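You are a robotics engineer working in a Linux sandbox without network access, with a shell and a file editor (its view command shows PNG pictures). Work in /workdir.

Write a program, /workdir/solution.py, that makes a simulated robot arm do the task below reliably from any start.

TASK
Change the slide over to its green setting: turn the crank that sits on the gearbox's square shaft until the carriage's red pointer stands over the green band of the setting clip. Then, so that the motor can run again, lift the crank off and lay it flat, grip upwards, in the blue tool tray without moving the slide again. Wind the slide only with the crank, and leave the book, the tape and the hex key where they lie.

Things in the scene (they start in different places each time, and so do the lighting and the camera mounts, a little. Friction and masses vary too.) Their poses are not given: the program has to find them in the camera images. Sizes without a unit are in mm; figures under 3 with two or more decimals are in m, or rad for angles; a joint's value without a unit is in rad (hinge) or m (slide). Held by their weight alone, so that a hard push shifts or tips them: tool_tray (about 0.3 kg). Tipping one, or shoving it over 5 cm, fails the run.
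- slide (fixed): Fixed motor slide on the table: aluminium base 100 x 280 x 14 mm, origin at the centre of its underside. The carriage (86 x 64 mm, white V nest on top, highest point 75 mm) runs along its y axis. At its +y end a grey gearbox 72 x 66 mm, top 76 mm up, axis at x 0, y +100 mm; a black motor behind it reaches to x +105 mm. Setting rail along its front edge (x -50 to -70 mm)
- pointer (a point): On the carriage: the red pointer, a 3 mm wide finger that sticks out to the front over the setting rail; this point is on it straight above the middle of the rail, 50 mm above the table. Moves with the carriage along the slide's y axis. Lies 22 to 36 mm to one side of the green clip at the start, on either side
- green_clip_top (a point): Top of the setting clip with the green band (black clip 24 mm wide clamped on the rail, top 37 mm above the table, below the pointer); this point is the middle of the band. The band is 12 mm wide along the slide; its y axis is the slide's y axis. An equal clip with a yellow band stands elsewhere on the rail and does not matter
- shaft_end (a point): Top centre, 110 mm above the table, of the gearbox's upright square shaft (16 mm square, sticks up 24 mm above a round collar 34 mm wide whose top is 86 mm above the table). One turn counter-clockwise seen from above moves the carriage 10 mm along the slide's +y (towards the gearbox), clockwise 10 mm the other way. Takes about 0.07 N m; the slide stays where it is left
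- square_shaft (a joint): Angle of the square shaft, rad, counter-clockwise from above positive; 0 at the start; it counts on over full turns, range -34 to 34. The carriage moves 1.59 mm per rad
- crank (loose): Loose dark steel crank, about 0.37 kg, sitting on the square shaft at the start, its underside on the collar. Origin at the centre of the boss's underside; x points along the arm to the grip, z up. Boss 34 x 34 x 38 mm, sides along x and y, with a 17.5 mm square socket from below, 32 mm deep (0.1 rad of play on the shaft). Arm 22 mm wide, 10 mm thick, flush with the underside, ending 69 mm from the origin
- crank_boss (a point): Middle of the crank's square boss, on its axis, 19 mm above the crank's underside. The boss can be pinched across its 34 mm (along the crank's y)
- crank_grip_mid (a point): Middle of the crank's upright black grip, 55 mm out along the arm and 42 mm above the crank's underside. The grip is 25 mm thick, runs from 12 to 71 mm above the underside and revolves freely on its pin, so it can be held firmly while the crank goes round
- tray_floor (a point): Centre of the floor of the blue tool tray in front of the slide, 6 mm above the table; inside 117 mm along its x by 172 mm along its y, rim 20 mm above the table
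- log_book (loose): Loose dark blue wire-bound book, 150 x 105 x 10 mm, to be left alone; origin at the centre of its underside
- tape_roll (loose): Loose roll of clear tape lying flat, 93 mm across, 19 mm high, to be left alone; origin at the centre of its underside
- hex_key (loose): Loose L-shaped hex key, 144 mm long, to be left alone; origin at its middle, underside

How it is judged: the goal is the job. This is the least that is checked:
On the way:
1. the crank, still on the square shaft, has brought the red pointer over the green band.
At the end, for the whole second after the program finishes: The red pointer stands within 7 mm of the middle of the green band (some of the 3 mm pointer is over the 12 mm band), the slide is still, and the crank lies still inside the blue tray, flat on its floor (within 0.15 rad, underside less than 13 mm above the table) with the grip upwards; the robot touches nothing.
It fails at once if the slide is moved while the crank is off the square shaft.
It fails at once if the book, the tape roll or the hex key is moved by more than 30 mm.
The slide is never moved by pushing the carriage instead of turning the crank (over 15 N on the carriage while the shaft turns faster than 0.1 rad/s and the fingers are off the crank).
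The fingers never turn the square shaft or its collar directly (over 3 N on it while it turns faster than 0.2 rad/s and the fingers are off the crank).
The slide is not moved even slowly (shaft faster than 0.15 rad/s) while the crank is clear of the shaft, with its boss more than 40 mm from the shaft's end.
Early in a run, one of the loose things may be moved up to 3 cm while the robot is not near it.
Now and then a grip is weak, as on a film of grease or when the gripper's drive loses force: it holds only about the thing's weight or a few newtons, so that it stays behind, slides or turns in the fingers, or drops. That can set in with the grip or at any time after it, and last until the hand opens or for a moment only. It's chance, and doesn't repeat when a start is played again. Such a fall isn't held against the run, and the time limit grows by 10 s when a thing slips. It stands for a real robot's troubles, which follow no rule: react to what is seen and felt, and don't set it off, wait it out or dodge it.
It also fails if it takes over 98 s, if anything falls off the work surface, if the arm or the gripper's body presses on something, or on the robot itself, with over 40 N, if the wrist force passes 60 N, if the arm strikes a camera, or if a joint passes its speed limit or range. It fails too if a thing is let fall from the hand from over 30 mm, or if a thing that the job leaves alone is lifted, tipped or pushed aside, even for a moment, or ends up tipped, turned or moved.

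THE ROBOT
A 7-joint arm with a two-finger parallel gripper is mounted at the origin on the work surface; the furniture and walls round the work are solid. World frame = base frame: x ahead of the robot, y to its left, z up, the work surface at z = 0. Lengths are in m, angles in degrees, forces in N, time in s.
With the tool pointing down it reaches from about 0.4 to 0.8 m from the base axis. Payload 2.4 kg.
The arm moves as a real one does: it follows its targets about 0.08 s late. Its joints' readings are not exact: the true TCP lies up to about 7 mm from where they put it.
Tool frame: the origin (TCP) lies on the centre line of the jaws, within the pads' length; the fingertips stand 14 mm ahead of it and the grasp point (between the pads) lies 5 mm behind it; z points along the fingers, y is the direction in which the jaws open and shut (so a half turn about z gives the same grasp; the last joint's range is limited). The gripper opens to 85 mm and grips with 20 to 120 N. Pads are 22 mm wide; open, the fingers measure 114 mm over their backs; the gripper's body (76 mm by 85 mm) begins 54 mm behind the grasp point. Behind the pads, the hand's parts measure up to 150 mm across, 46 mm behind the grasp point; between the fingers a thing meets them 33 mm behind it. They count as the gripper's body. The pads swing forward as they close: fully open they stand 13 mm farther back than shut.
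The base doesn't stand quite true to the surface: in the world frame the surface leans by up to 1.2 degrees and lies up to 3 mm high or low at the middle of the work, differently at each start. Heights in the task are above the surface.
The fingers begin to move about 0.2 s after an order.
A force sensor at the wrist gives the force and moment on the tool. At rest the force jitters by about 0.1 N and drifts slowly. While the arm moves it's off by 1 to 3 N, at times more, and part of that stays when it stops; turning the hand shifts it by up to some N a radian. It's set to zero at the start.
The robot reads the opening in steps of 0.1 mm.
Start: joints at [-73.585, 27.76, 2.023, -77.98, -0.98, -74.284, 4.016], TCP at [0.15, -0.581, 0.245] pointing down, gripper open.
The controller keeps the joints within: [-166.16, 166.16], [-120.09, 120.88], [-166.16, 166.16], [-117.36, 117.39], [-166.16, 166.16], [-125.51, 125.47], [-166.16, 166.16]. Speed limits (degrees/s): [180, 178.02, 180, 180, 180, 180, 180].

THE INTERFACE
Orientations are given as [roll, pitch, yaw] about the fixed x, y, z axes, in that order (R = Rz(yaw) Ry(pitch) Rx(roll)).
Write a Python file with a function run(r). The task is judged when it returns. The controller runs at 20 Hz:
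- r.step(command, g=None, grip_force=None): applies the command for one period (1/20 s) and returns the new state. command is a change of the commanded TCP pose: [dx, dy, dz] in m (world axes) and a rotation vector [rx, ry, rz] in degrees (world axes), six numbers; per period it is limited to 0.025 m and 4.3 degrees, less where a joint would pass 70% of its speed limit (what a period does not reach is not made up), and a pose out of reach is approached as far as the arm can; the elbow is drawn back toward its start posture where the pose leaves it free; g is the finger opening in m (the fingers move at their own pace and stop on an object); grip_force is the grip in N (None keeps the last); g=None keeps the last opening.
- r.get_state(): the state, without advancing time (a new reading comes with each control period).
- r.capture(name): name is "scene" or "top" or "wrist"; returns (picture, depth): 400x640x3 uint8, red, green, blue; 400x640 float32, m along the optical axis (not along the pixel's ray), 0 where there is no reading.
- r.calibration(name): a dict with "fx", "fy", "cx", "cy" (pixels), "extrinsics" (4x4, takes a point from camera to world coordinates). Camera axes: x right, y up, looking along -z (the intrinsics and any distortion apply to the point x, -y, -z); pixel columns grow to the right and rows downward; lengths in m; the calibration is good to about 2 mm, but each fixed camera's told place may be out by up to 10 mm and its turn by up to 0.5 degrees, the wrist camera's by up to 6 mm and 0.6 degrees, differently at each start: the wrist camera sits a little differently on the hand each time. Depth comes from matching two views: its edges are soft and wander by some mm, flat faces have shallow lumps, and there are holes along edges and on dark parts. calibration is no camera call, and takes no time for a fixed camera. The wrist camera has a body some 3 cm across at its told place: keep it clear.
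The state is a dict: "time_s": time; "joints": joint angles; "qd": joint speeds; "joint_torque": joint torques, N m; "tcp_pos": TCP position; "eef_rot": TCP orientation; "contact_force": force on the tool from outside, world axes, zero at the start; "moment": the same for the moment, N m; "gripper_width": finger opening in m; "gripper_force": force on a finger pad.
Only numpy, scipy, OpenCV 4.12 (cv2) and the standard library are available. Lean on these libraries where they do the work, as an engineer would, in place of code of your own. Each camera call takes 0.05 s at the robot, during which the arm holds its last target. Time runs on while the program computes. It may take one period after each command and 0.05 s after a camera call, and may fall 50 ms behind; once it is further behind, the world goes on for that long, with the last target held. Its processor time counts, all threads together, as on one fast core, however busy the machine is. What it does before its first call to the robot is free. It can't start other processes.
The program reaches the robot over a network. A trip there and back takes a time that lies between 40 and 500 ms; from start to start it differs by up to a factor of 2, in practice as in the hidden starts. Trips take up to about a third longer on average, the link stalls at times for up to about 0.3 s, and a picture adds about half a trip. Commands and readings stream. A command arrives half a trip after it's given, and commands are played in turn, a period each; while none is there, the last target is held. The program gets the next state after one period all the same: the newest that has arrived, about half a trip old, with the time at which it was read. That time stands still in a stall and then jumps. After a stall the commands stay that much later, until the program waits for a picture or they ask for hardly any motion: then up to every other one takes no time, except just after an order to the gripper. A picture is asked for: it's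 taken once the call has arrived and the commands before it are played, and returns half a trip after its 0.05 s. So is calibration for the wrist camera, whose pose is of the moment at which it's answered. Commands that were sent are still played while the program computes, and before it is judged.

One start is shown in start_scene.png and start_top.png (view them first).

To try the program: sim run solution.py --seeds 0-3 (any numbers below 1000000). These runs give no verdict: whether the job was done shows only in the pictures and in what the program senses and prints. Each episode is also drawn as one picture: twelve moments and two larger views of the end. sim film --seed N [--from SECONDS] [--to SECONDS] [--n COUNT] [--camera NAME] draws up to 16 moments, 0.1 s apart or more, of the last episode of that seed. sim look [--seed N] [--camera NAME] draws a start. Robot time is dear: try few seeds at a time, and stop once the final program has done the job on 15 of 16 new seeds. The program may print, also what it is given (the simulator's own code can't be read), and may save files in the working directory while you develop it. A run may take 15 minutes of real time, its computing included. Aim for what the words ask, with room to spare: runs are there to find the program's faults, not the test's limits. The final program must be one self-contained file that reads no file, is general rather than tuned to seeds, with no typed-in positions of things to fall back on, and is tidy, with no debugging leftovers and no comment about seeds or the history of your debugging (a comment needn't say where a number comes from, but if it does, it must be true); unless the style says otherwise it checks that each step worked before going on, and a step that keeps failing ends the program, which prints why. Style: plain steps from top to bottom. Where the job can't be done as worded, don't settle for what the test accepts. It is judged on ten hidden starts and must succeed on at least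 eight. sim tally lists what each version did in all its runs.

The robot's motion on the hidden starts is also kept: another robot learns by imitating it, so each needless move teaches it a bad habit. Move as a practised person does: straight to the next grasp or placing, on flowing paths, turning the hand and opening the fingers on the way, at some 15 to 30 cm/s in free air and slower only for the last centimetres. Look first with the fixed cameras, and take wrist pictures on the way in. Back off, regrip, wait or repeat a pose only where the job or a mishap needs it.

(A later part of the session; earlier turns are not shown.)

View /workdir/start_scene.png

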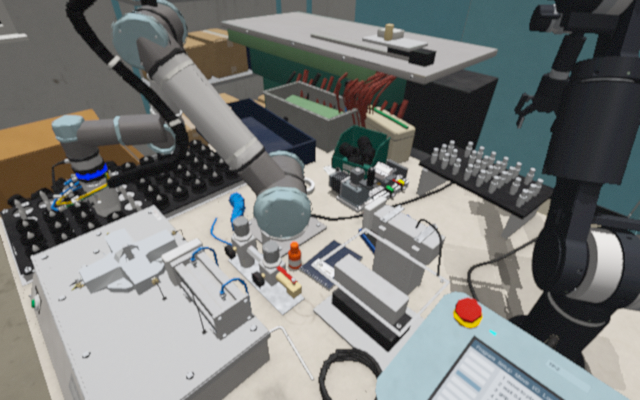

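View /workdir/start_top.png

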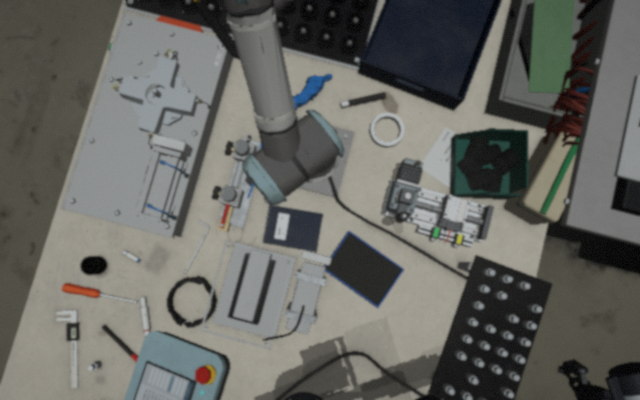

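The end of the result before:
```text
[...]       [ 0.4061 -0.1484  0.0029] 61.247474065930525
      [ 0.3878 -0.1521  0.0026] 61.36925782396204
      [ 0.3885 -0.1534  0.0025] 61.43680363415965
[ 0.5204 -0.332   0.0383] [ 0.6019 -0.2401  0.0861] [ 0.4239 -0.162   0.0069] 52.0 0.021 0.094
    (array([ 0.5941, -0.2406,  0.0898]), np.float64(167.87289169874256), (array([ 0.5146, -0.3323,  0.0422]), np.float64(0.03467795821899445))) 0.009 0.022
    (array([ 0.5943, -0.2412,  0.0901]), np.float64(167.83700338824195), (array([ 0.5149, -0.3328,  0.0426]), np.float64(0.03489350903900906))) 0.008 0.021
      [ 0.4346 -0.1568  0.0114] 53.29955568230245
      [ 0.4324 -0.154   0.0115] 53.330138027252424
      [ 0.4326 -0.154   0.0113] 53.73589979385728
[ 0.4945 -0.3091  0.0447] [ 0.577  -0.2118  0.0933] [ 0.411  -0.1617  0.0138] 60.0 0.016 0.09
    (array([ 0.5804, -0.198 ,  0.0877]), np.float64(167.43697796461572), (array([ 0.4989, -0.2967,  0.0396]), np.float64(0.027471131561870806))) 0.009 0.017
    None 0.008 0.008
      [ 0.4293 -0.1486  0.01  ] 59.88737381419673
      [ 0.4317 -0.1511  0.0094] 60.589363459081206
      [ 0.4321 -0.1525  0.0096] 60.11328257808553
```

```bash
cd /workdir; cat solution.py harness.txt > dev.py; sim run dev.py --seeds 8-9 --film
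cat > lg.py <<'E'
import pickle,sys,numpy as np
np.set_printoptions(precision=1,suppress=True,linewidth=220,floatmode='fixed')
d=pickle.load(open(sys.argv[1],'rb'));a,b,k=[float(x) for x in sys.argv[2:5]]
p=d['s0']['tcp_pos'].copy()
for i,(c,g,f,s) in enumerate(d['log']):
    p=p+c[:3]
    if a<=s['time_s']<=b and i%int(k)==0:print(i,'%.2f'%s['time_s'],'cmd',p*1e3,'tcp',s['tcp_pos']*1e3,'yaw %.0f'%s['eef_rot'][2],'F',s['contact_force'],'M',s['moment']*100,g,'w %.1f gf %.1f'%(s['gripper_width']*1e3,s['gripper_force']))
E
```

```text
seed 8: ran (20.3 s, 0.16 s of it while the program computed)
  peaks (forces smoothed over 0.04 s; joint_speed as a share of its limit): {'wrist_N': 30.94, 'joint_speed': 0.31}
  printed:
    shaft shift [ 0.00126884  0.01021424 -0.00773242] [ 0.0757744  -0.01299085 -0.12791233]
    gap 0.027815477249592664 crank [ 0.57824163 -0.20155609  0.08551933] 2.9415857858330616
    close True 0.023607999999999997 4.8917
    wind True 3.8000000000000003 -0.7029961841080065 -1.572579060650451 10.0083
    gap 0.005970942050062492 expected 0.006047887837492025
    wind True [0.0009227  0.00094039 0.04699399] 0.05468953821354406 0.0015 12.0
    close True 0.032864 13.9667
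    tray [ 0.41229548 -0.15153545  0.00609044] 1.0471975511965976
    tray [ 0.42855997 -0.15257341  0.0068416 ] 1.0518428461762919 16.4667
    d/r4839474422.pkl
seed 9: ran (22.13 s, 0.2 s of it while the program computed)
  peaks (forces smoothed over 0.04 s; joint_speed as a share of its limit): {'wrist_N': 32.37, 'joint_speed': 0.36}
  printed:
    shaft shift [-0.00756874  0.00031879  0.00097001] [ 0.07415674 -0.01753091 -0.12736077]
    gap 0.03507969886028831 crank [ 0.59428404 -0.2397628   0.0870338 ] 2.9424778886244214
    close True 0.023607999999999997 4.725
    wind True 2.0 -0.7249142712018349 -0.14898810839074628 12.0167
    gap 0.002862326135492692 expected 0.003183098861837907
    wind True [0.00078674 0.00066148 0.04699078] 0.05454664293236851 0.0015 13.45
    close True 0.033488 15.0667
    tray [ 0.4163381  -0.16171703  0.00790208] 0.9075712110370513
    tray [ 0.43409653 -0.15526158  0.00775979] 0.9378538648924764 18.3333
    d/r4842452402.pkl
seed 8 drawn, picture: /workdir/pics/film_14_8.png
seed 9 drawn, picture: /workdir/pics/film_14_9.png
2 run
```

```bash
cd /workdir; python3 lg.py d/r4839474422.pkl 3.5 30 2
```

View /workdir/pics/film_14_8.png

```text
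56 3.55 cmd [ 519.4 -209.5  217.7] tcp [ 516.1 -222.2  234.9] yaw -40 F [ 0.7 -0.4  0.5] M [-3.6  0.8 -1.3] 0.055 w 76.5 gf 0.0
58 3.65 cmd [ 523.3 -198.6  202.8] tcp [ 518.1 -215.7  226.3] yaw -38 F [ 1.0 -0.6  1.1] M [ 0.7  1.8 -1.5] 0.055 w 62.7 gf 0.0
60 3.76 cmd [ 525.5 -191.7  183.7] tcp [ 520.9 -205.8  212.2] yaw -32 F [ 1.1 -1.0  0.9] M [-1.6  3.3 -1.2] 0.055 w 55.0 gf 0.0
62 3.85 cmd [ 525.6 -190.8  164.8] tcp [ 524.5 -196.1  196.8] yaw -26 F [ 2.7 -0.4 -0.3] M [ 4.0 -3.0 -0.9] 0.055 w 55.0 gf 0.0
64 3.96 cmd [ 525.3 -190.8  150.8] tcp [ 526.0 -190.3  175.5] yaw -19 F [ 2.0  0.9 -0.3] M [ 4.2 -3.1 -1.8] 0.055 w 55.0 gf 0.0
66 4.06 cmd [ 525.2 -190.8  142.3] tcp [ 525.4 -189.3  157.8] yaw -14 F [ 1.2  0.6 -0.7] M [-0.1 -0.7 -1.2] 0.055 w 55.0 gf 0.0
68 4.16 cmd [ 525.1 -190.8  137.8] tcp [ 525.2 -189.1  145.9] yaw -12 F [ 1.3  0.1 -0.7] M [ 0.4 -1.9 -1.1] 0.055 w 55.0 gf 0.0
70 4.25 cmd [ 525.1 -190.8  134.4] tcp [ 525.2 -190.1  140.3] yaw -11 F [ 1.5 -0.1 -0.4] M [-0.2 -0.9 -1.9] 0.055 w 55.0 gf 0.0
72 4.36 cmd [ 525.1 -190.8  133.4] tcp [ 525.3 -191.3  137.0] yaw -11 F [ 1.3 -0.0 -0.2] M [-1.3 -0.1 -0.8] 0.055 w 55.0 gf 0.0
74 4.44 cmd [ 525.1 -190.8  133.4] tcp [ 525.2 -191.1  135.0] yaw -11 F [ 1.4 -0.1 -0.1] M [ 1.0 -2.1 -3.6] 0.0 w 55.0 gf 0.0
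76 4.55 cmd [ 525.1 -190.8  133.4] tcp [ 524.6 -190.7  133.9] yaw -11 F [1.2 0.1 0.1] M [ 1.0 -1.3 -1.7] 0.0 w 55.0 gf 0.0
78 4.66 cmd [ 525.1 -190.8  133.4] tcp [ 524.1 -190.5  133.6] yaw -11 F [ 1.3  0.1 -0.1] M [ 1.1 -0.1 -1.7] 0.0 w 53.6 gf 0.0
80 4.75 cmd [ 525.1 -190.8  133.4] tcp [ 524.5 -190.7  133.9] yaw -11 F [ 1.4  0.1 -0.1] M [-0.4  0.8 -3.7] 0.0 w 40.6 gf 0.0
82 4.85 cmd [ 525.1 -190.8  133.4] tcp [ 524.7 -190.7  134.0] yaw -11 F [1.0 1.1 0.3] M [10.0  3.7 -1.3] 0.0 w 25.5 gf 0.1
84 4.95 cmd [ 525.0 -191.0  133.6] tcp [ 524.9 -190.9  134.1] yaw -11 F [0.4 0.4 1.6] M [ 4.8 16.0 -2.6] 0.0 w 23.6 gf 39.6
86 5.06 cmd [ 524.5 -194.2  134.0] tcp [ 524.9 -190.9  134.1] yaw -11 F [-0.1  0.5  2.2] M [ 8.1 27.6 -1.4] 0.0 w 23.6 gf 39.6
88 5.15 cmd [ 524.0 -202.9  134.4] tcp [ 524.9 -191.5  134.3] yaw -11 F [-0.5  1.2  1.5] M [24.4 39.2 -3.6] 0.0 w 23.6 gf 39.5
90 5.25 cmd [ 526.1 -216.9  134.7] tcp [ 524.2 -195.1  134.5] yaw -12 F [-0.7  3.1 -0.4] M [47.8 46.1 -2.9] 0.0 w 23.6 gf 39.4
92 5.36 cmd [ 532.6 -231.3  134.7] tcp [ 524.2 -206.1  134.8] yaw -12 F [-2.5  1.7 -1.7] M [34.4 70.6 -3.5] 0.0 w 23.6 gf 39.3
94 5.46 cmd [ 542.9 -243.3  134.5] tcp [ 528.0 -222.1  135.1] yaw -13 F [-0.5  0.8 -3.9] M [17.8 47.5 -2.8] 0.0 w 23.6 gf 39.3
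96 5.56 cmd [ 556.3 -251.8  134.2] tcp [ 536.2 -236.5  134.8] yaw -13 F [-0.9  0.3 -2.7] M [10.4 40.8 -2.7] 0.0 w 23.6 gf 39.4
98 5.66 cmd [ 571.5 -256.2  134.0] tcp [ 547.9 -247.5  134.5] yaw -14 F [ 0.1  1.1 -3.0] M [35.7 15.8 -1.6] 0.0 w 23.6 gf 39.5
100 5.76 cmd [ 587.4 -256.0  133.7] tcp [ 562.0 -254.7  134.1] yaw -15 F [ 1.3  4.9 -1.8] M [108.5  -2.9  -0.1] 0.0 w 23.6 gf 39.7
102 5.86 cmd [ 602.5 -251.3  133.5] tcp [ 577.2 -257.5  133.7] yaw -15 F [0.2 5.4 0.8] M [124.9  25.6  -1.2] 0.0 w 23.6 gf 40.0
104 5.96 cmd [ 615.7 -242.4  133.3] tcp [ 592.5 -255.9  133.5] yaw -16 F [-1.3  4.9  1.4] M [115.0  56.8  -2.9] 0.0 w 23.6 gf 40.1
106 6.04 cmd [ 625.8 -230.2  133.2] tcp [ 604.4 -251.4  133.3] yaw -17 F [-3.0  3.4  2.0] M [92.4 75.6 -1.4] 0.0 w 23.6 gf 40.2
108 6.16 cmd [ 632.0 -215.6  133.1] tcp [ 618.5 -241.0  133.1] yaw -17 F [-2.1  1.7  2.6] M [44.2 82.0 -2.6] 0.0 w 23.6 gf 40.2
110 6.26 cmd [ 633.8 -199.9  133.2] tcp [ 627.8 -228.2  133.1] yaw -18 F [-1.5 -0.2  2.6] M [-1.3 67.1 -1.9] 0.0 w 23.6 gf 40.0
112 6.36 cmd [ 631.0 -184.3  133.2] tcp [ 633.2 -213.1  133.2] yaw -18 F [ 0.1 -0.7  1.5] M [-20.8  49.4  -2.0] 0.0 w 23.6 gf 40.0
114 6.46 cmd [ 624.0 -170.1  133.4] tcp [ 634.2 -197.7  133.1] yaw -19 F [ 1.3 -1.6  3.5] M [-30.8  22.0  -1.3] 0.0 w 23.6 gf 40.1
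116 6.55 cmd [ 613.2 -158.6  133.6] tcp [ 630.8 -182.8  133.3] yaw -20 F [ 3.4 -1.2  2.0] M [-22.5 -17.7  -1.6] 0.0 w 23.6 gf 40.0
118 6.66 cmd [ 599.6 -150.6  133.8] tcp [ 621.9 -167.0  133.6] yaw -20 F [ 3.1 -0.3  0.6] M [ -9.9 -30.2  -0.9] 0.0 w 23.6 gf 39.8
120 6.76 cmd [ 584.2 -146.8  134.1] tcp [ 610.1 -156.0  133.8] yaw -21 F [ 3.7  1.2 -0.5] M [  9.5 -40.9  -1.4] 0.0 w 23.6 gf 39.8
122 6.86 cmd [ 568.4 -147.5  134.3] tcp [ 595.6 -148.8  133.9] yaw -21 F [ 2.9  0.8 -1.6] M [ 32.9 -41.9  -3.1] 0.0 w 23.6 gf 39.7
124 6.96 cmd [ 553.5 -152.7  134.5] tcp [ 579.7 -146.2  134.1] yaw -22 F [ 2.7  2.0 -2.4] M [ 53.8 -35.2  -2.1] 0.0 w 23.6 gf 39.7
126 7.06 cmd [ 540.7 -162.0  134.7] tcp [ 563.9 -148.2  134.3] yaw -22 F [ 3.1  1.1 -4.7] M [ 32.9 -28.0  -0.8] 0.0 w 23.6 gf 39.7
128 7.16 cmd [ 531.0 -174.5  134.8] tcp [ 549.6 -154.7  134.6] yaw -23 F [ 2.6  1.4 -3.9] M [ 35.8 -19.2  -1.4] 0.0 w 23.6 gf 39.6
130 7.24 cmd [ 525.3 -189.3  134.9] tcp [ 539.2 -163.3  134.8] yaw -23 F [ 1.7  1.2 -4.7] M [40.5 -8.6 -1.8] 0.0 w 23.6 gf 39.6
132 7.35 cmd [ 524.1 -205.0  134.9] tcp [ 529.2 -178.3  135.1] yaw -24 F [ 1.4  1.6 -5.7] M [39.9  1.1 -2.4] 0.0 w 23.6 gf 39.4
134 7.46 cmd [ 527.4 -220.5  134.8] tcp [ 524.3 -195.5  135.5] yaw -25 F [ 2.2  1.4 -4.8] M [ 32.9 -18.7  -0.3] 0.0 w 23.6 gf 39.4
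136 7.56 cmd [ 535.0 -234.4  134.6] tcp [ 525.0 -211.6  135.8] yaw -26 F [ 2.6  2.0 -4.8] M [ 35.4 -17.2  -2.5] 0.0 w 23.6 gf 39.4
138 7.66 cmd [ 546.2 -245.5  134.4] tcp [ 530.1 -226.8  135.7] yaw -26 F [ 2.2  3.3 -4.4] M [ 52.0 -23.9  -0.0] 0.0 w 23.6 gf 39.5
140 7.76 cmd [ 560.2 -253.0  134.2] tcp [ 539.4 -239.9  135.4] yaw -27 F [ 3.7  5.1 -3.2] M [ 87.3 -44.8  -1.6] 0.0 w 23.6 gf 39.7
142 7.86 cmd [ 575.7 -256.1  133.9] tcp [ 551.4 -249.4  135.1] yaw -28 F [ 2.1  5.4 -1.5] M [109.8 -26.0  -0.3] 0.0 w 23.6 gf 39.9
144 7.96 cmd [ 591.5 -254.7  133.7] tcp [ 565.7 -255.2  134.8] yaw -28 F [ 0.2  5.2 -0.8] M [113.8   4.4  -2.6] 0.0 w 23.6 gf 40.0
146 8.05 cmd [ 606.2 -248.8  133.5] tcp [ 579.4 -257.0  134.2] yaw -29 F [-0.4  6.4 -1.2] M [132.1  30.7  -1.6] 0.0 w 23.6 gf 40.0
148 8.15 cmd [ 618.6 -239.0  133.3] tcp [ 594.1 -255.1  133.5] yaw -29 F [-2.5  4.6 -0.6] M [113.9  62.8  -1.1] 0.0 w 23.6 gf 40.0
150 8.26 cmd [ 627.7 -226.0  133.2] tcp [ 608.8 -248.5  133.3] yaw -30 F [-2.5  2.5 -0.4] M [68.2 76.8 -2.8] 0.0 w 23.6 gf 40.0
152 8.33 cmd [ 632.7 -211.1  133.1] tcp [ 617.6 -241.4  133.3] yaw -31 F [-1.7  1.1  0.6] M [32.3 71.8 -2.0] 0.0 w 23.6 gf 40.0
154 8.46 cmd [ 633.4 -195.3  133.2] tcp [ 628.4 -226.2  133.5] yaw -31 F [ 1.0 -0.5 -0.8] M [-12.8  20.5  -1.9] 0.0 w 23.6 gf 40.0
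156 8.56 cmd [ 629.5 -180.0  133.3] tcp [ 632.9 -212.7  133.7] yaw -32 F [ 1.3 -2.0 -0.7] M [-31.9 -12.6   0.2] 0.0 w 23.6 gf 40.0
158 8.66 cmd [ 621.4 -166.5  133.4] tcp [ 633.9 -195.8  133.5] yaw -32 F [ 2.7 -1.2  0.5] M [-22.8 -27.9  -1.5] 0.0 w 23.6 gf 40.1
160 8.76 cmd [ 609.8 -155.8  133.7] tcp [ 629.6 -179.2  133.6] yaw -33 F [ 3.7  0.3 -0.3] M [ -5.0 -53.4  -1.3] 0.0 w 23.6 gf 40.0
162 8.85 cmd [ 595.7 -148.9  133.9] tcp [ 621.7 -166.2  133.8] yaw -33 F [ 4.2  0.5 -2.4] M [ 14.1 -60.7   0.0] 0.0 w 23.6 gf 39.9
164 8.96 cmd [ 580.1 -146.3  134.1] tcp [ 608.6 -154.4  133.9] yaw -34 F [ 4.8  0.7 -3.1] M [ 39.1 -59.6  -0.3] 0.0 w 23.6 gf 39.9
166 9.06 cmd [ 564.5 -148.2  134.4] tcp [ 593.8 -147.8  134.0] yaw -34 F [ 3.6  1.9 -3.4] M [ 56.3 -51.9  -1.1] 0.0 w 23.6 gf 40.0
168 9.15 cmd [ 550.0 -154.5  134.6] tcp [ 579.1 -145.8  134.2] yaw -35 F [ 2.5  2.0 -3.7] M [ 64.1 -34.8  -2.2] 0.0 w 23.6 gf 40.0
170 9.26 cmd [ 538.0 -164.7  134.8] tcp [ 562.1 -148.5  134.6] yaw -36 F [ 2.0  1.6 -5.3] M [ 35.6 -24.2  -0.5] 0.0 w 23.6 gf 39.8
172 9.36 cmd [ 529.3 -177.9  134.9] tcp [ 548.0 -155.6  134.9] yaw -36 F [ 2.4  1.2 -4.8] M [ 30.9 -19.4  -1.6] 0.0 w 23.6 gf 39.7
174 9.45 cmd [ 524.8 -193.0  134.9] tcp [ 537.3 -165.5  135.1] yaw -37 F [ 1.5  1.0 -6.2] M [ 35.2 -13.5  -1.5] 0.0 w 23.6 gf 39.6
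176 9.55 cmd [ 524.8 -208.8  134.8] tcp [ 528.7 -179.6  135.4] yaw -37 F [ 0.8  1.6 -5.2] M [35.7 -3.5 -1.7] 0.0 w 23.6 gf 39.5
178 9.66 cmd [ 529.2 -223.9  134.7] tcp [ 524.4 -196.7  135.7] yaw -38 F [ 2.2  1.0 -5.0] M [ 31.4 -18.3  -0.7] 0.0 w 23.6 gf 39.5
180 9.76 cmd [ 536.7 -235.8  134.6] tcp [ 525.5 -212.7  136.0] yaw -39 F [ 3.1  2.4 -4.8] M [ 41.9 -22.2  -1.7] 0.0 w 23.6 gf 39.5
182 9.86 cmd [ 542.7 -242.0  134.5] tcp [ 531.2 -228.1  135.8] yaw -40 F [ 5.0  3.0 -4.4] M [ 72.5 -72.3   1.2] 0.0 w 23.6 gf 39.6
184 9.95 cmd [ 545.2 -244.0  134.4] tcp [ 538.2 -238.0  135.5] yaw -40 F [ 3.8  3.8 -1.1] M [ 82.6 -51.0   0.7] 0.0 w 23.6 gf 40.0
186 10.06 cmd [ 545.5 -244.2  134.4] tcp [ 544.2 -243.7  135.0] yaw -40 F [ 3.3  4.1 -1.6] M [ 90.2 -45.6   0.2] 0.0 w 23.6 gf 40.1
188 10.36 cmd [ 545.6 -244.3  134.4] tcp [ 545.4 -244.4  134.6] yaw -40 F [ 1.5  2.8 -1.5] M [ 60.9 -13.6  -1.0] 0.0 w 23.6 gf 40.0
190 10.47 cmd [ 548.1 -246.1  134.4] tcp [ 545.4 -244.3  134.7] yaw -40 F [ 1.3  2.9 -2.7] M [57.2 -8.2  1.0] 0.0 w 23.6 gf 39.8
192 10.57 cmd [ 555.6 -250.4  134.2] tcp [ 545.7 -244.5  135.0] yaw -41 F [ 0.8  3.9 -5.0] M [61.5 -2.5  0.2] 0.0 w 23.6 gf 39.6
194 10.67 cmd [ 568.8 -254.6  134.0] tcp [ 550.6 -247.6  135.6] yaw -42 F [-0.4  2.7 -4.8] M [18.9 32.9 -1.6] 0.0 w 23.6 gf 39.6
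196 10.77 cmd [ 584.3 -255.4  133.8] tcp [ 559.9 -252.1  135.5] yaw -44 F [-1.2  1.2 -4.2] M [18.3 34.9 -1.2] 0.0 w 23.6 gf 39.7
198 10.87 cmd [ 599.4 -251.7  133.6] tcp [ 573.9 -255.6  135.1] yaw -48 F [-0.5  4.4 -3.7] M [85.3 22.5 -3.1] 0.0 w 23.6 gf 39.8
200 10.97 cmd [ 612.9 -243.8  133.4] tcp [ 589.4 -255.3  134.5] yaw -52 F [-2.8  4.1 -1.6] M [88.3 45.4 -1.5] 0.0 w 23.6 gf 40.0
202 11.02 cmd [ 623.6 -232.4  133.2] tcp [ 596.7 -253.5  134.2] yaw -54 F [-1.9  3.7 -1.4] M [78.2 56.6 -3.2] 0.0 w 23.6 gf 40.0
204 11.02 cmd [ 630.7 -218.5  133.2] tcp [ 596.7 -253.5  134.2] yaw -54 F [-1.9  3.7 -1.4] M [78.2 56.6 -3.2] 0.0 w 23.6 gf 40.0
206 11.27 cmd [ 633.6 -203.2  133.2] tcp [ 619.0 -239.5  133.6] yaw -59 F [-0.9  1.2 -0.1] M [23.3 32.2 -2.3] 0.0 w 23.6 gf 40.1
208 11.36 cmd [ 632.0 -187.7  133.2] tcp [ 619.3 -238.8  133.9] yaw -61 F [-2.5 -3.0 -2.2] M [-27.2  42.7  -2.0] 0.0 w 23.6 gf 40.0
210 11.47 cmd [ 626.2 -173.2  133.4] tcp [ 627.3 -227.7  134.6] yaw -65 F [ 0.5 -2.2 -3.4] M [-42.1  -9.3   1.7] 0.0 w 23.6 gf 39.9
212 11.56 cmd [ 616.6 -161.0  133.5] tcp [ 633.1 -213.2  134.6] yaw -68 F [ 3.1 -2.0 -3.2] M [-45.4 -59.0   2.1] 0.0 w 23.6 gf 40.0
214 11.67 cmd [ 603.9 -152.1  133.8] tcp [ 634.8 -195.4  134.1] yaw -72 F [ 5.8 -1.2 -2.3] M [ -25.4 -107.4    1.3] 0.0 w 23.6 gf 40.2
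216 11.76 cmd [ 591.0 -147.4  134.0] tcp [ 631.5 -180.4  134.1] yaw -75 F [ 6.2  0.8 -2.9] M [  13.2 -138.2    2.2] 0.0 w 23.6 gf 40.3
218 11.87 cmd [ 582.5 -146.1  134.1] tcp [ 622.4 -164.7  134.1] yaw -79 F [ 5.2  2.6 -3.4] M [  56.2 -125.7    2.1] 0.0 w 23.6 gf 40.3
220 11.96 cmd [ 579.5 -146.0  134.2] tcp [ 611.3 -154.6  134.3] yaw -83 F [ 4.5  4.1 -3.8] M [ 78.4 -96.9   2.0] 0.0 w 23.6 gf 40.2
222 12.07 cmd [ 579.3 -145.9  134.2] tcp [ 596.1 -147.4  134.6] yaw -86 F [ 2.7  3.7 -5.0] M [ 92.3 -59.4   1.3] 0.056 w 23.6 gf 40.0
224 12.16 cmd [ 579.3 -145.9  134.2] tcp [ 585.8 -145.6  134.9] yaw -89 F [ 0.2  4.6 -4.1] M [ 96.8 -34.3  -0.6] 0.056 w 23.6 gf 39.8
226 12.27 cmd [ 579.3 -145.9  134.2] tcp [ 580.2 -145.4  135.1] yaw -90 F [ 0.6  3.5 -4.7] M [ 93.6 -24.6  -0.5] 0.056 w 23.6 gf 39.7
228 12.36 cmd [ 579.3 -145.9  134.2] tcp [ 579.6 -145.5  135.0] yaw -90 F [ 1.0  5.4 -3.0] M [129.6 -23.8  -1.6] 0.056 w 23.6 gf 39.9
230 12.47 cmd [ 579.3 -145.9  134.2] tcp [ 579.9 -145.3  134.8] yaw -90 F [ 0.7  5.2 -2.0] M [119.1 -16.6  -0.7] 0.056 w 23.6 gf 40.0
232 12.56 cmd [ 579.3 -146.1  134.1] tcp [ 579.7 -147.5  135.2] yaw -90 F [-0.1  0.2  0.1] M [-1.1 -1.1  0.9] 0.056 w 34.4 gf 0.0
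234 12.66 cmd [ 579.3 -149.3  133.7] tcp [ 579.3 -148.0  135.3] yaw -90 F [-0.2  0.3  0.2] M [-0.1  0.9 -1.4] 0.056 w 49.3 gf 0.0
236 12.77 cmd [ 579.2 -158.1  132.6] tcp [ 579.3 -147.3  135.1] yaw -90 F [-0.1  0.5  0.1] M [ 1.2  1.3 -0.3] 0.056 w 56.0 gf 0.0
238 12.87 cmd [ 579.1 -172.7  130.7] tcp [ 579.3 -146.8  135.0] yaw -90 F [ 0.0  0.3 -0.0] M [ 2.4 -0.5  0.7] 0.056 w 56.0 gf 0.0
240 12.97 cmd [ 578.9 -188.5  127.3] tcp [ 579.2 -148.2  134.7] yaw -90 F [ 0.3  0.7 -0.2] M [ 3.3 -0.9  0.4] 0.056 w 56.0 gf 0.0
242 13.06 cmd [ 578.8 -196.5  119.3] tcp [ 578.6 -153.9  134.2] yaw -90 F [-0.1  0.8 -0.1] M [ 4.0 -1.9  0.1] 0.056 w 56.0 gf 0.0
244 13.17 cmd [ 578.6 -196.6  110.9] tcp [ 579.1 -168.0  132.6] yaw -90 F [ 0.3  1.1 -0.2] M [ 4.3 -0.7  1.4] 0.056 w 56.0 gf 0.0
246 13.26 cmd [ 578.6 -196.6  107.7] tcp [ 579.3 -183.9  130.0] yaw -90 F [0.3 0.5 0.1] M [-3.5 -2.8  1.6] 0.056 w 56.0 gf 0.0
248 13.37 cmd [ 578.6 -196.6  107.5] tcp [ 578.4 -197.5  122.8] yaw -90 F [-1.2 -0.5  0.0] M [-6.4  2.7  1.3] 0.0 w 56.0 gf 0.0
250 13.46 cmd [ 578.6 -196.6  107.5] tcp [ 578.9 -199.3  114.5] yaw -90 F [-0.3 -0.0 -0.0] M [-3.2 -3.5  1.5] 0.0 w 56.0 gf 0.0
252 13.56 cmd [ 578.6 -196.6  107.5] tcp [ 578.2 -196.9  108.2] yaw -90 F [ 0.0  0.2 -0.5] M [ 1.5 -1.2  0.9] 0.0 w 56.0 gf 0.0
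254 13.67 cmd [ 578.6 -196.6  107.5] tcp [ 578.6 -196.0  107.2] yaw -90 F [-0.1  0.5  0.1] M [ 0.9 -1.6  1.0] 0.0 w 56.0 gf 0.0
256 13.77 cmd [ 578.6 -196.6  107.5] tcp [ 578.8 -196.1  107.4] yaw -90 F [-0.2  0.6  0.2] M [ 1.1 -0.6  0.1] 0.0 w 56.0 gf 0.0
258 13.87 cmd [ 578.6 -196.6  107.5] tcp [ 578.8 -196.2  107.7] yaw -90 F [-0.2  0.5  0.0] M [ 0.5 -0.1  0.4] 0.0 w 44.0 gf 0.0
260 13.97 cmd [ 578.6 -196.6  107.5] tcp [ 580.1 -196.0  108.6] yaw -90 F [1.8 1.4 2.6] M [ 28.8 -38.9   0.4] 0.0 w 32.9 gf 78.9
262 14.06 cmd [ 578.6 -196.6  108.6] tcp [ 580.1 -196.0  108.6] yaw -90 F [2.7 1.9 2.9] M [ 26.5 -51.3   0.5] 0.0 w 32.9 gf 79.8
264 14.17 cmd [ 578.7 -196.6  112.1] tcp [ 580.1 -196.1  108.6] yaw -90 F [3.4 2.3 2.6] M [ 35.4 -67.0  -0.7] 0.0 w 32.9 gf 79.8
266 14.27 cmd [ 578.7 -196.6  116.0] tcp [ 580.1 -196.1  108.6] yaw -90 F [4.7 2.5 2.6] M [ 38.8 -92.9  -0.1] 0.0 w 32.9 gf 79.8
268 14.36 cmd [ 578.8 -196.6  120.0] tcp [ 580.0 -196.1  108.6] yaw -90 F [ 6.0  1.7 -3.7] M [  19.0 -121.6    0.9] 0.0 w 32.9 gf 79.3
270 14.47 cmd [ 578.8 -196.7  123.9] tcp [ 579.9 -196.0  110.2] yaw -90 F [ 9.9  0.5 -5.3] M [  -1.3 -192.7    2.4] 0.0 w 32.9 gf 79.3
272 14.56 cmd [ 578.9 -196.7  127.8] tcp [ 580.0 -196.0  113.5] yaw -90 F [ 9.5  0.7 -5.0] M [  -4.0 -191.2    2.0] 0.0 w 32.9 gf 79.3
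274 14.67 cmd [ 579.0 -196.7  131.9] tcp [ 580.0 -196.0  118.0] yaw -90 F [ 9.1  0.4 -4.9] M [   0.9 -186.5    1.5] 0.0 w 32.9 gf 79.3
276 14.75 cmd [ 579.1 -196.7  138.7] tcp [ 580.0 -196.0  121.3] yaw -90 F [ 9.2  0.6 -5.2] M [   0.7 -183.6    1.9] 0.0 w 32.9 gf 79.3
278 14.86 cmd [ 578.4 -196.7  150.8] tcp [ 580.0 -196.0  125.6] yaw -90 F [ 8.6  0.4 -5.0] M [   1.7 -180.6    2.2] 0.0 w 32.9 gf 79.3
280 14.97 cmd [ 570.9 -196.3  162.5] tcp [ 579.9 -196.0  129.9] yaw -90 F [ 8.4  0.6 -4.6] M [   2.4 -169.7    3.5] 0.0 w 32.9 gf 79.3
282 15.06 cmd [ 555.0 -195.5  165.4] tcp [ 577.5 -196.2  134.3] yaw -90 F [ 0.1  0.6 -3.5] M [-0.7 -5.0  1.1] 0.0 w 32.9 gf 80.0
284 15.17 cmd [ 532.9 -194.4  163.6] tcp [ 575.7 -196.8  145.1] yaw -90 F [ 0.5  0.6 -4.5] M [-2.3 -4.1  0.4] 0.0 w 32.9 gf 80.0
286 15.27 cmd [ 506.3 -193.1  161.4] tcp [ 573.8 -196.7  159.6] yaw -90 F [ 1.5  0.8 -2.6] M [ -3.8 -11.8   0.8] 0.0 w 32.9 gf 80.1
288 15.37 cmd [ 478.8 -191.7  159.0] tcp [ 561.7 -196.1  167.6] yaw -91 F [ 1.1  0.9 -2.4] M [ -1.8 -10.5   0.2] 0.0 w 32.9 gf 80.1
290 15.47 cmd [ 452.8 -190.4  153.0] tcp [ 540.1 -195.5  166.4] yaw -94 F [ 0.0  0.6 -2.3] M [-3.2 -7.2  1.0] 0.0 w 32.9 gf 80.0
292 15.56 cmd [ 432.1 -189.3  136.9] tcp [ 516.0 -194.4  163.8] yaw -97 F [ 0.5  1.1 -2.9] M [-1.8 -1.9  1.0] 0.0 w 32.9 gf 80.0
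294 15.67 cmd [ 416.7 -188.5  119.5] tcp [ 485.8 -193.0  161.4] yaw -103 F [ 0.6  1.1 -2.5] M [-1.6  1.6  1.2] 0.0 w 32.9 gf 80.0
296 15.77 cmd [ 405.1 -187.9  106.4] tcp [ 459.5 -191.8  157.6] yaw -107 F [ 0.4 -0.5 -3.2] M [-1.1  8.3  2.4] 0.0 w 32.9 gf 80.0
298 15.86 cmd [ 397.4 -187.5   97.7] tcp [ 439.1 -190.8  146.9] yaw -112 F [-1.0 -0.1 -2.1] M [-2.2  9.0  0.5] 0.0 w 32.9 gf 79.9
300 15.96 cmd [ 393.6 -187.3   93.4] tcp [ 421.4 -189.5  128.9] yaw -116 F [-0.8  0.1 -3.9] M [-1.1  6.4  0.9] 0.0 w 32.9 gf 79.9
302 16.07 cmd [ 392.8 -187.2   92.5] tcp [ 407.1 -188.5  112.5] yaw -119 F [-1.2  0.3 -3.7] M [-1.0  5.7  2.3] 0.0 w 32.9 gf 79.9
304 16.16 cmd [ 392.8 -187.2   92.5] tcp [ 399.0 -188.0  103.0] yaw -120 F [-0.6  1.2 -3.9] M [-2.3  8.5  2.0] 0.0 w 32.9 gf 79.9
306 16.57 cmd [ 393.2 -187.2   91.5] tcp [ 393.3 -187.4   93.6] yaw -120 F [-0.6  1.0 -3.0] M [-0.8  2.0  1.8] 0.0 w 32.9 gf 79.9
308 16.67 cmd [ 395.1 -187.4   86.2] tcp [ 393.5 -187.4   93.1] yaw -120 F [-0.6  1.0 -3.0] M [-1.1  4.1 -0.6] 0.0 w 32.9 gf 79.9
310 16.77 cmd [ 399.0 -187.7   75.6] tcp [ 394.3 -187.8   90.2] yaw -120 F [-0.9  1.5 -2.2] M [-2.1  2.7  4.5] 0.0 w 32.9 gf 79.9
312 16.87 cmd [ 404.2 -188.1   60.8] tcp [ 395.8 -187.5   82.0] yaw -120 F [-0.9  0.9 -3.0] M [-0.4  5.9  1.4] 0.0 w 32.9 gf 79.9
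314 16.97 cmd [ 407.6 -188.3   48.0] tcp [ 400.7 -187.5   69.2] yaw -120 F [-0.0  1.5 -2.4] M [-1.2  1.2  1.1] 0.0 w 32.9 gf 79.9
316 17.07 cmd [ 408.6 -188.4   40.4] tcp [ 405.2 -187.7   54.1] yaw -120 F [-0.1  1.2 -2.6] M [-2.6 -3.9  3.2] 0.0 w 32.9 gf 80.0
318 17.17 cmd [ 408.6 -188.4   36.1] tcp [ 407.0 -187.8   42.8] yaw -120 F [-0.1  1.3 -3.3] M [-2.5 -1.1  1.7] 0.0 w 32.9 gf 80.0
320 17.27 cmd [ 408.6 -188.4   32.3] tcp [ 408.3 -188.4   37.9] yaw -120 F [-0.5  0.9 -3.0] M [-3.1  1.7  0.2] 0.0 w 32.9 gf 80.0
322 17.36 cmd [ 408.5 -188.4   28.8] tcp [ 409.6 -189.0   35.7] yaw -120 F [-0.1  1.1 -2.9] M [-2.8 -0.9  2.0] 0.0 w 32.9 gf 80.0
324 17.47 cmd [ 408.5 -188.4   27.8] tcp [ 409.4 -188.8   32.2] yaw -120 F [-0.4  0.7 -3.1] M [-2.7 -0.9  0.2] 0.0 w 32.9 gf 80.0
326 17.57 cmd [ 408.5 -188.4   27.8] tcp [ 409.0 -188.6   29.9] yaw -120 F [-3.7  6.3 38.5] M [85.0 80.5 -2.9] 0.056 w 32.9 gf 85.1
328 17.60 cmd [ 408.5 -188.4   27.8] tcp [ 409.1 -188.6   29.9] yaw -120 F [-4.4  5.8 33.6] M [72.9 91.4 -5.0] 0.056 w 32.9 gf 84.8
330 17.77 cmd [ 408.5 -188.4   27.8] tcp [ 409.1 -188.6   29.8] yaw -120 F [-0.9  2.4 10.5] M [16.6 27.7  1.6] 0.056 w 33.5 gf 48.4
332 17.87 cmd [ 408.5 -188.4   28.1] tcp [ 409.4 -188.8   29.2] yaw -120 F [-0.7  1.2  0.0] M [1.2 0.0 0.5] 0.056 w 47.3 gf 0.0
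334 17.97 cmd [ 408.5 -188.4   31.2] tcp [ 409.1 -188.7   28.9] yaw -120 F [-0.4  0.8  0.1] M [ 0.6 -2.8  1.2] 0.056 w 56.0 gf 0.0
336 18.06 cmd [ 408.7 -188.4   39.5] tcp [ 408.9 -188.6   28.8] yaw -120 F [-0.4  1.0  0.0] M [1.4 0.6 2.0] 0.056 w 56.0 gf 0.0
338 18.13 cmd [ 408.9 -188.4   53.7] tcp [ 408.6 -188.5   28.9] yaw -120 F [-0.4  0.9 -0.4] M [-2.5 -2.0  2.1] 0.056 w 56.0 gf 0.0
340 18.27 cmd [ 409.2 -188.5   72.7] tcp [ 406.8 -187.0   34.5] yaw -120 F [-0.2  1.1 -0.9] M [1.1 2.1 1.5] 0.056 w 56.0 gf 0.0
342 18.37 cmd [ 409.5 -188.5   89.6] tcp [ 407.3 -187.7   47.4] yaw -120 F [-0.7  0.9  0.1] M [-0.4 -2.0  2.6] 0.056 w 56.0 gf 0.0
344 18.46 cmd [ 409.6 -188.6  101.0] tcp [ 408.0 -188.0   63.8] yaw -120 F [-0.9  0.2 -0.3] M [-1.4  0.8  0.4] 0.056 w 56.0 gf 0.0
346 18.57 cmd [ 409.7 -188.6  106.4] tcp [ 409.2 -188.3   84.5] yaw -120 F [0.1 0.8 0.8] M [ 1.3 -0.2  1.5] 0.056 w 56.0 gf 0.0
348 18.67 cmd [ 409.7 -188.6  107.8] tcp [ 410.0 -188.5   98.7] yaw -120 F [0.1 1.0 0.2] M [-0.5  1.2  3.4] 0.056 w 56.0 gf 0.0
350 18.77 cmd [ 409.7 -188.6  107.8] tcp [ 410.1 -188.6  106.3] yaw -120 F [-0.3  0.6  0.4] M [-1.3  0.3  1.4] 0.056 w 56.0 gf 0.0
```

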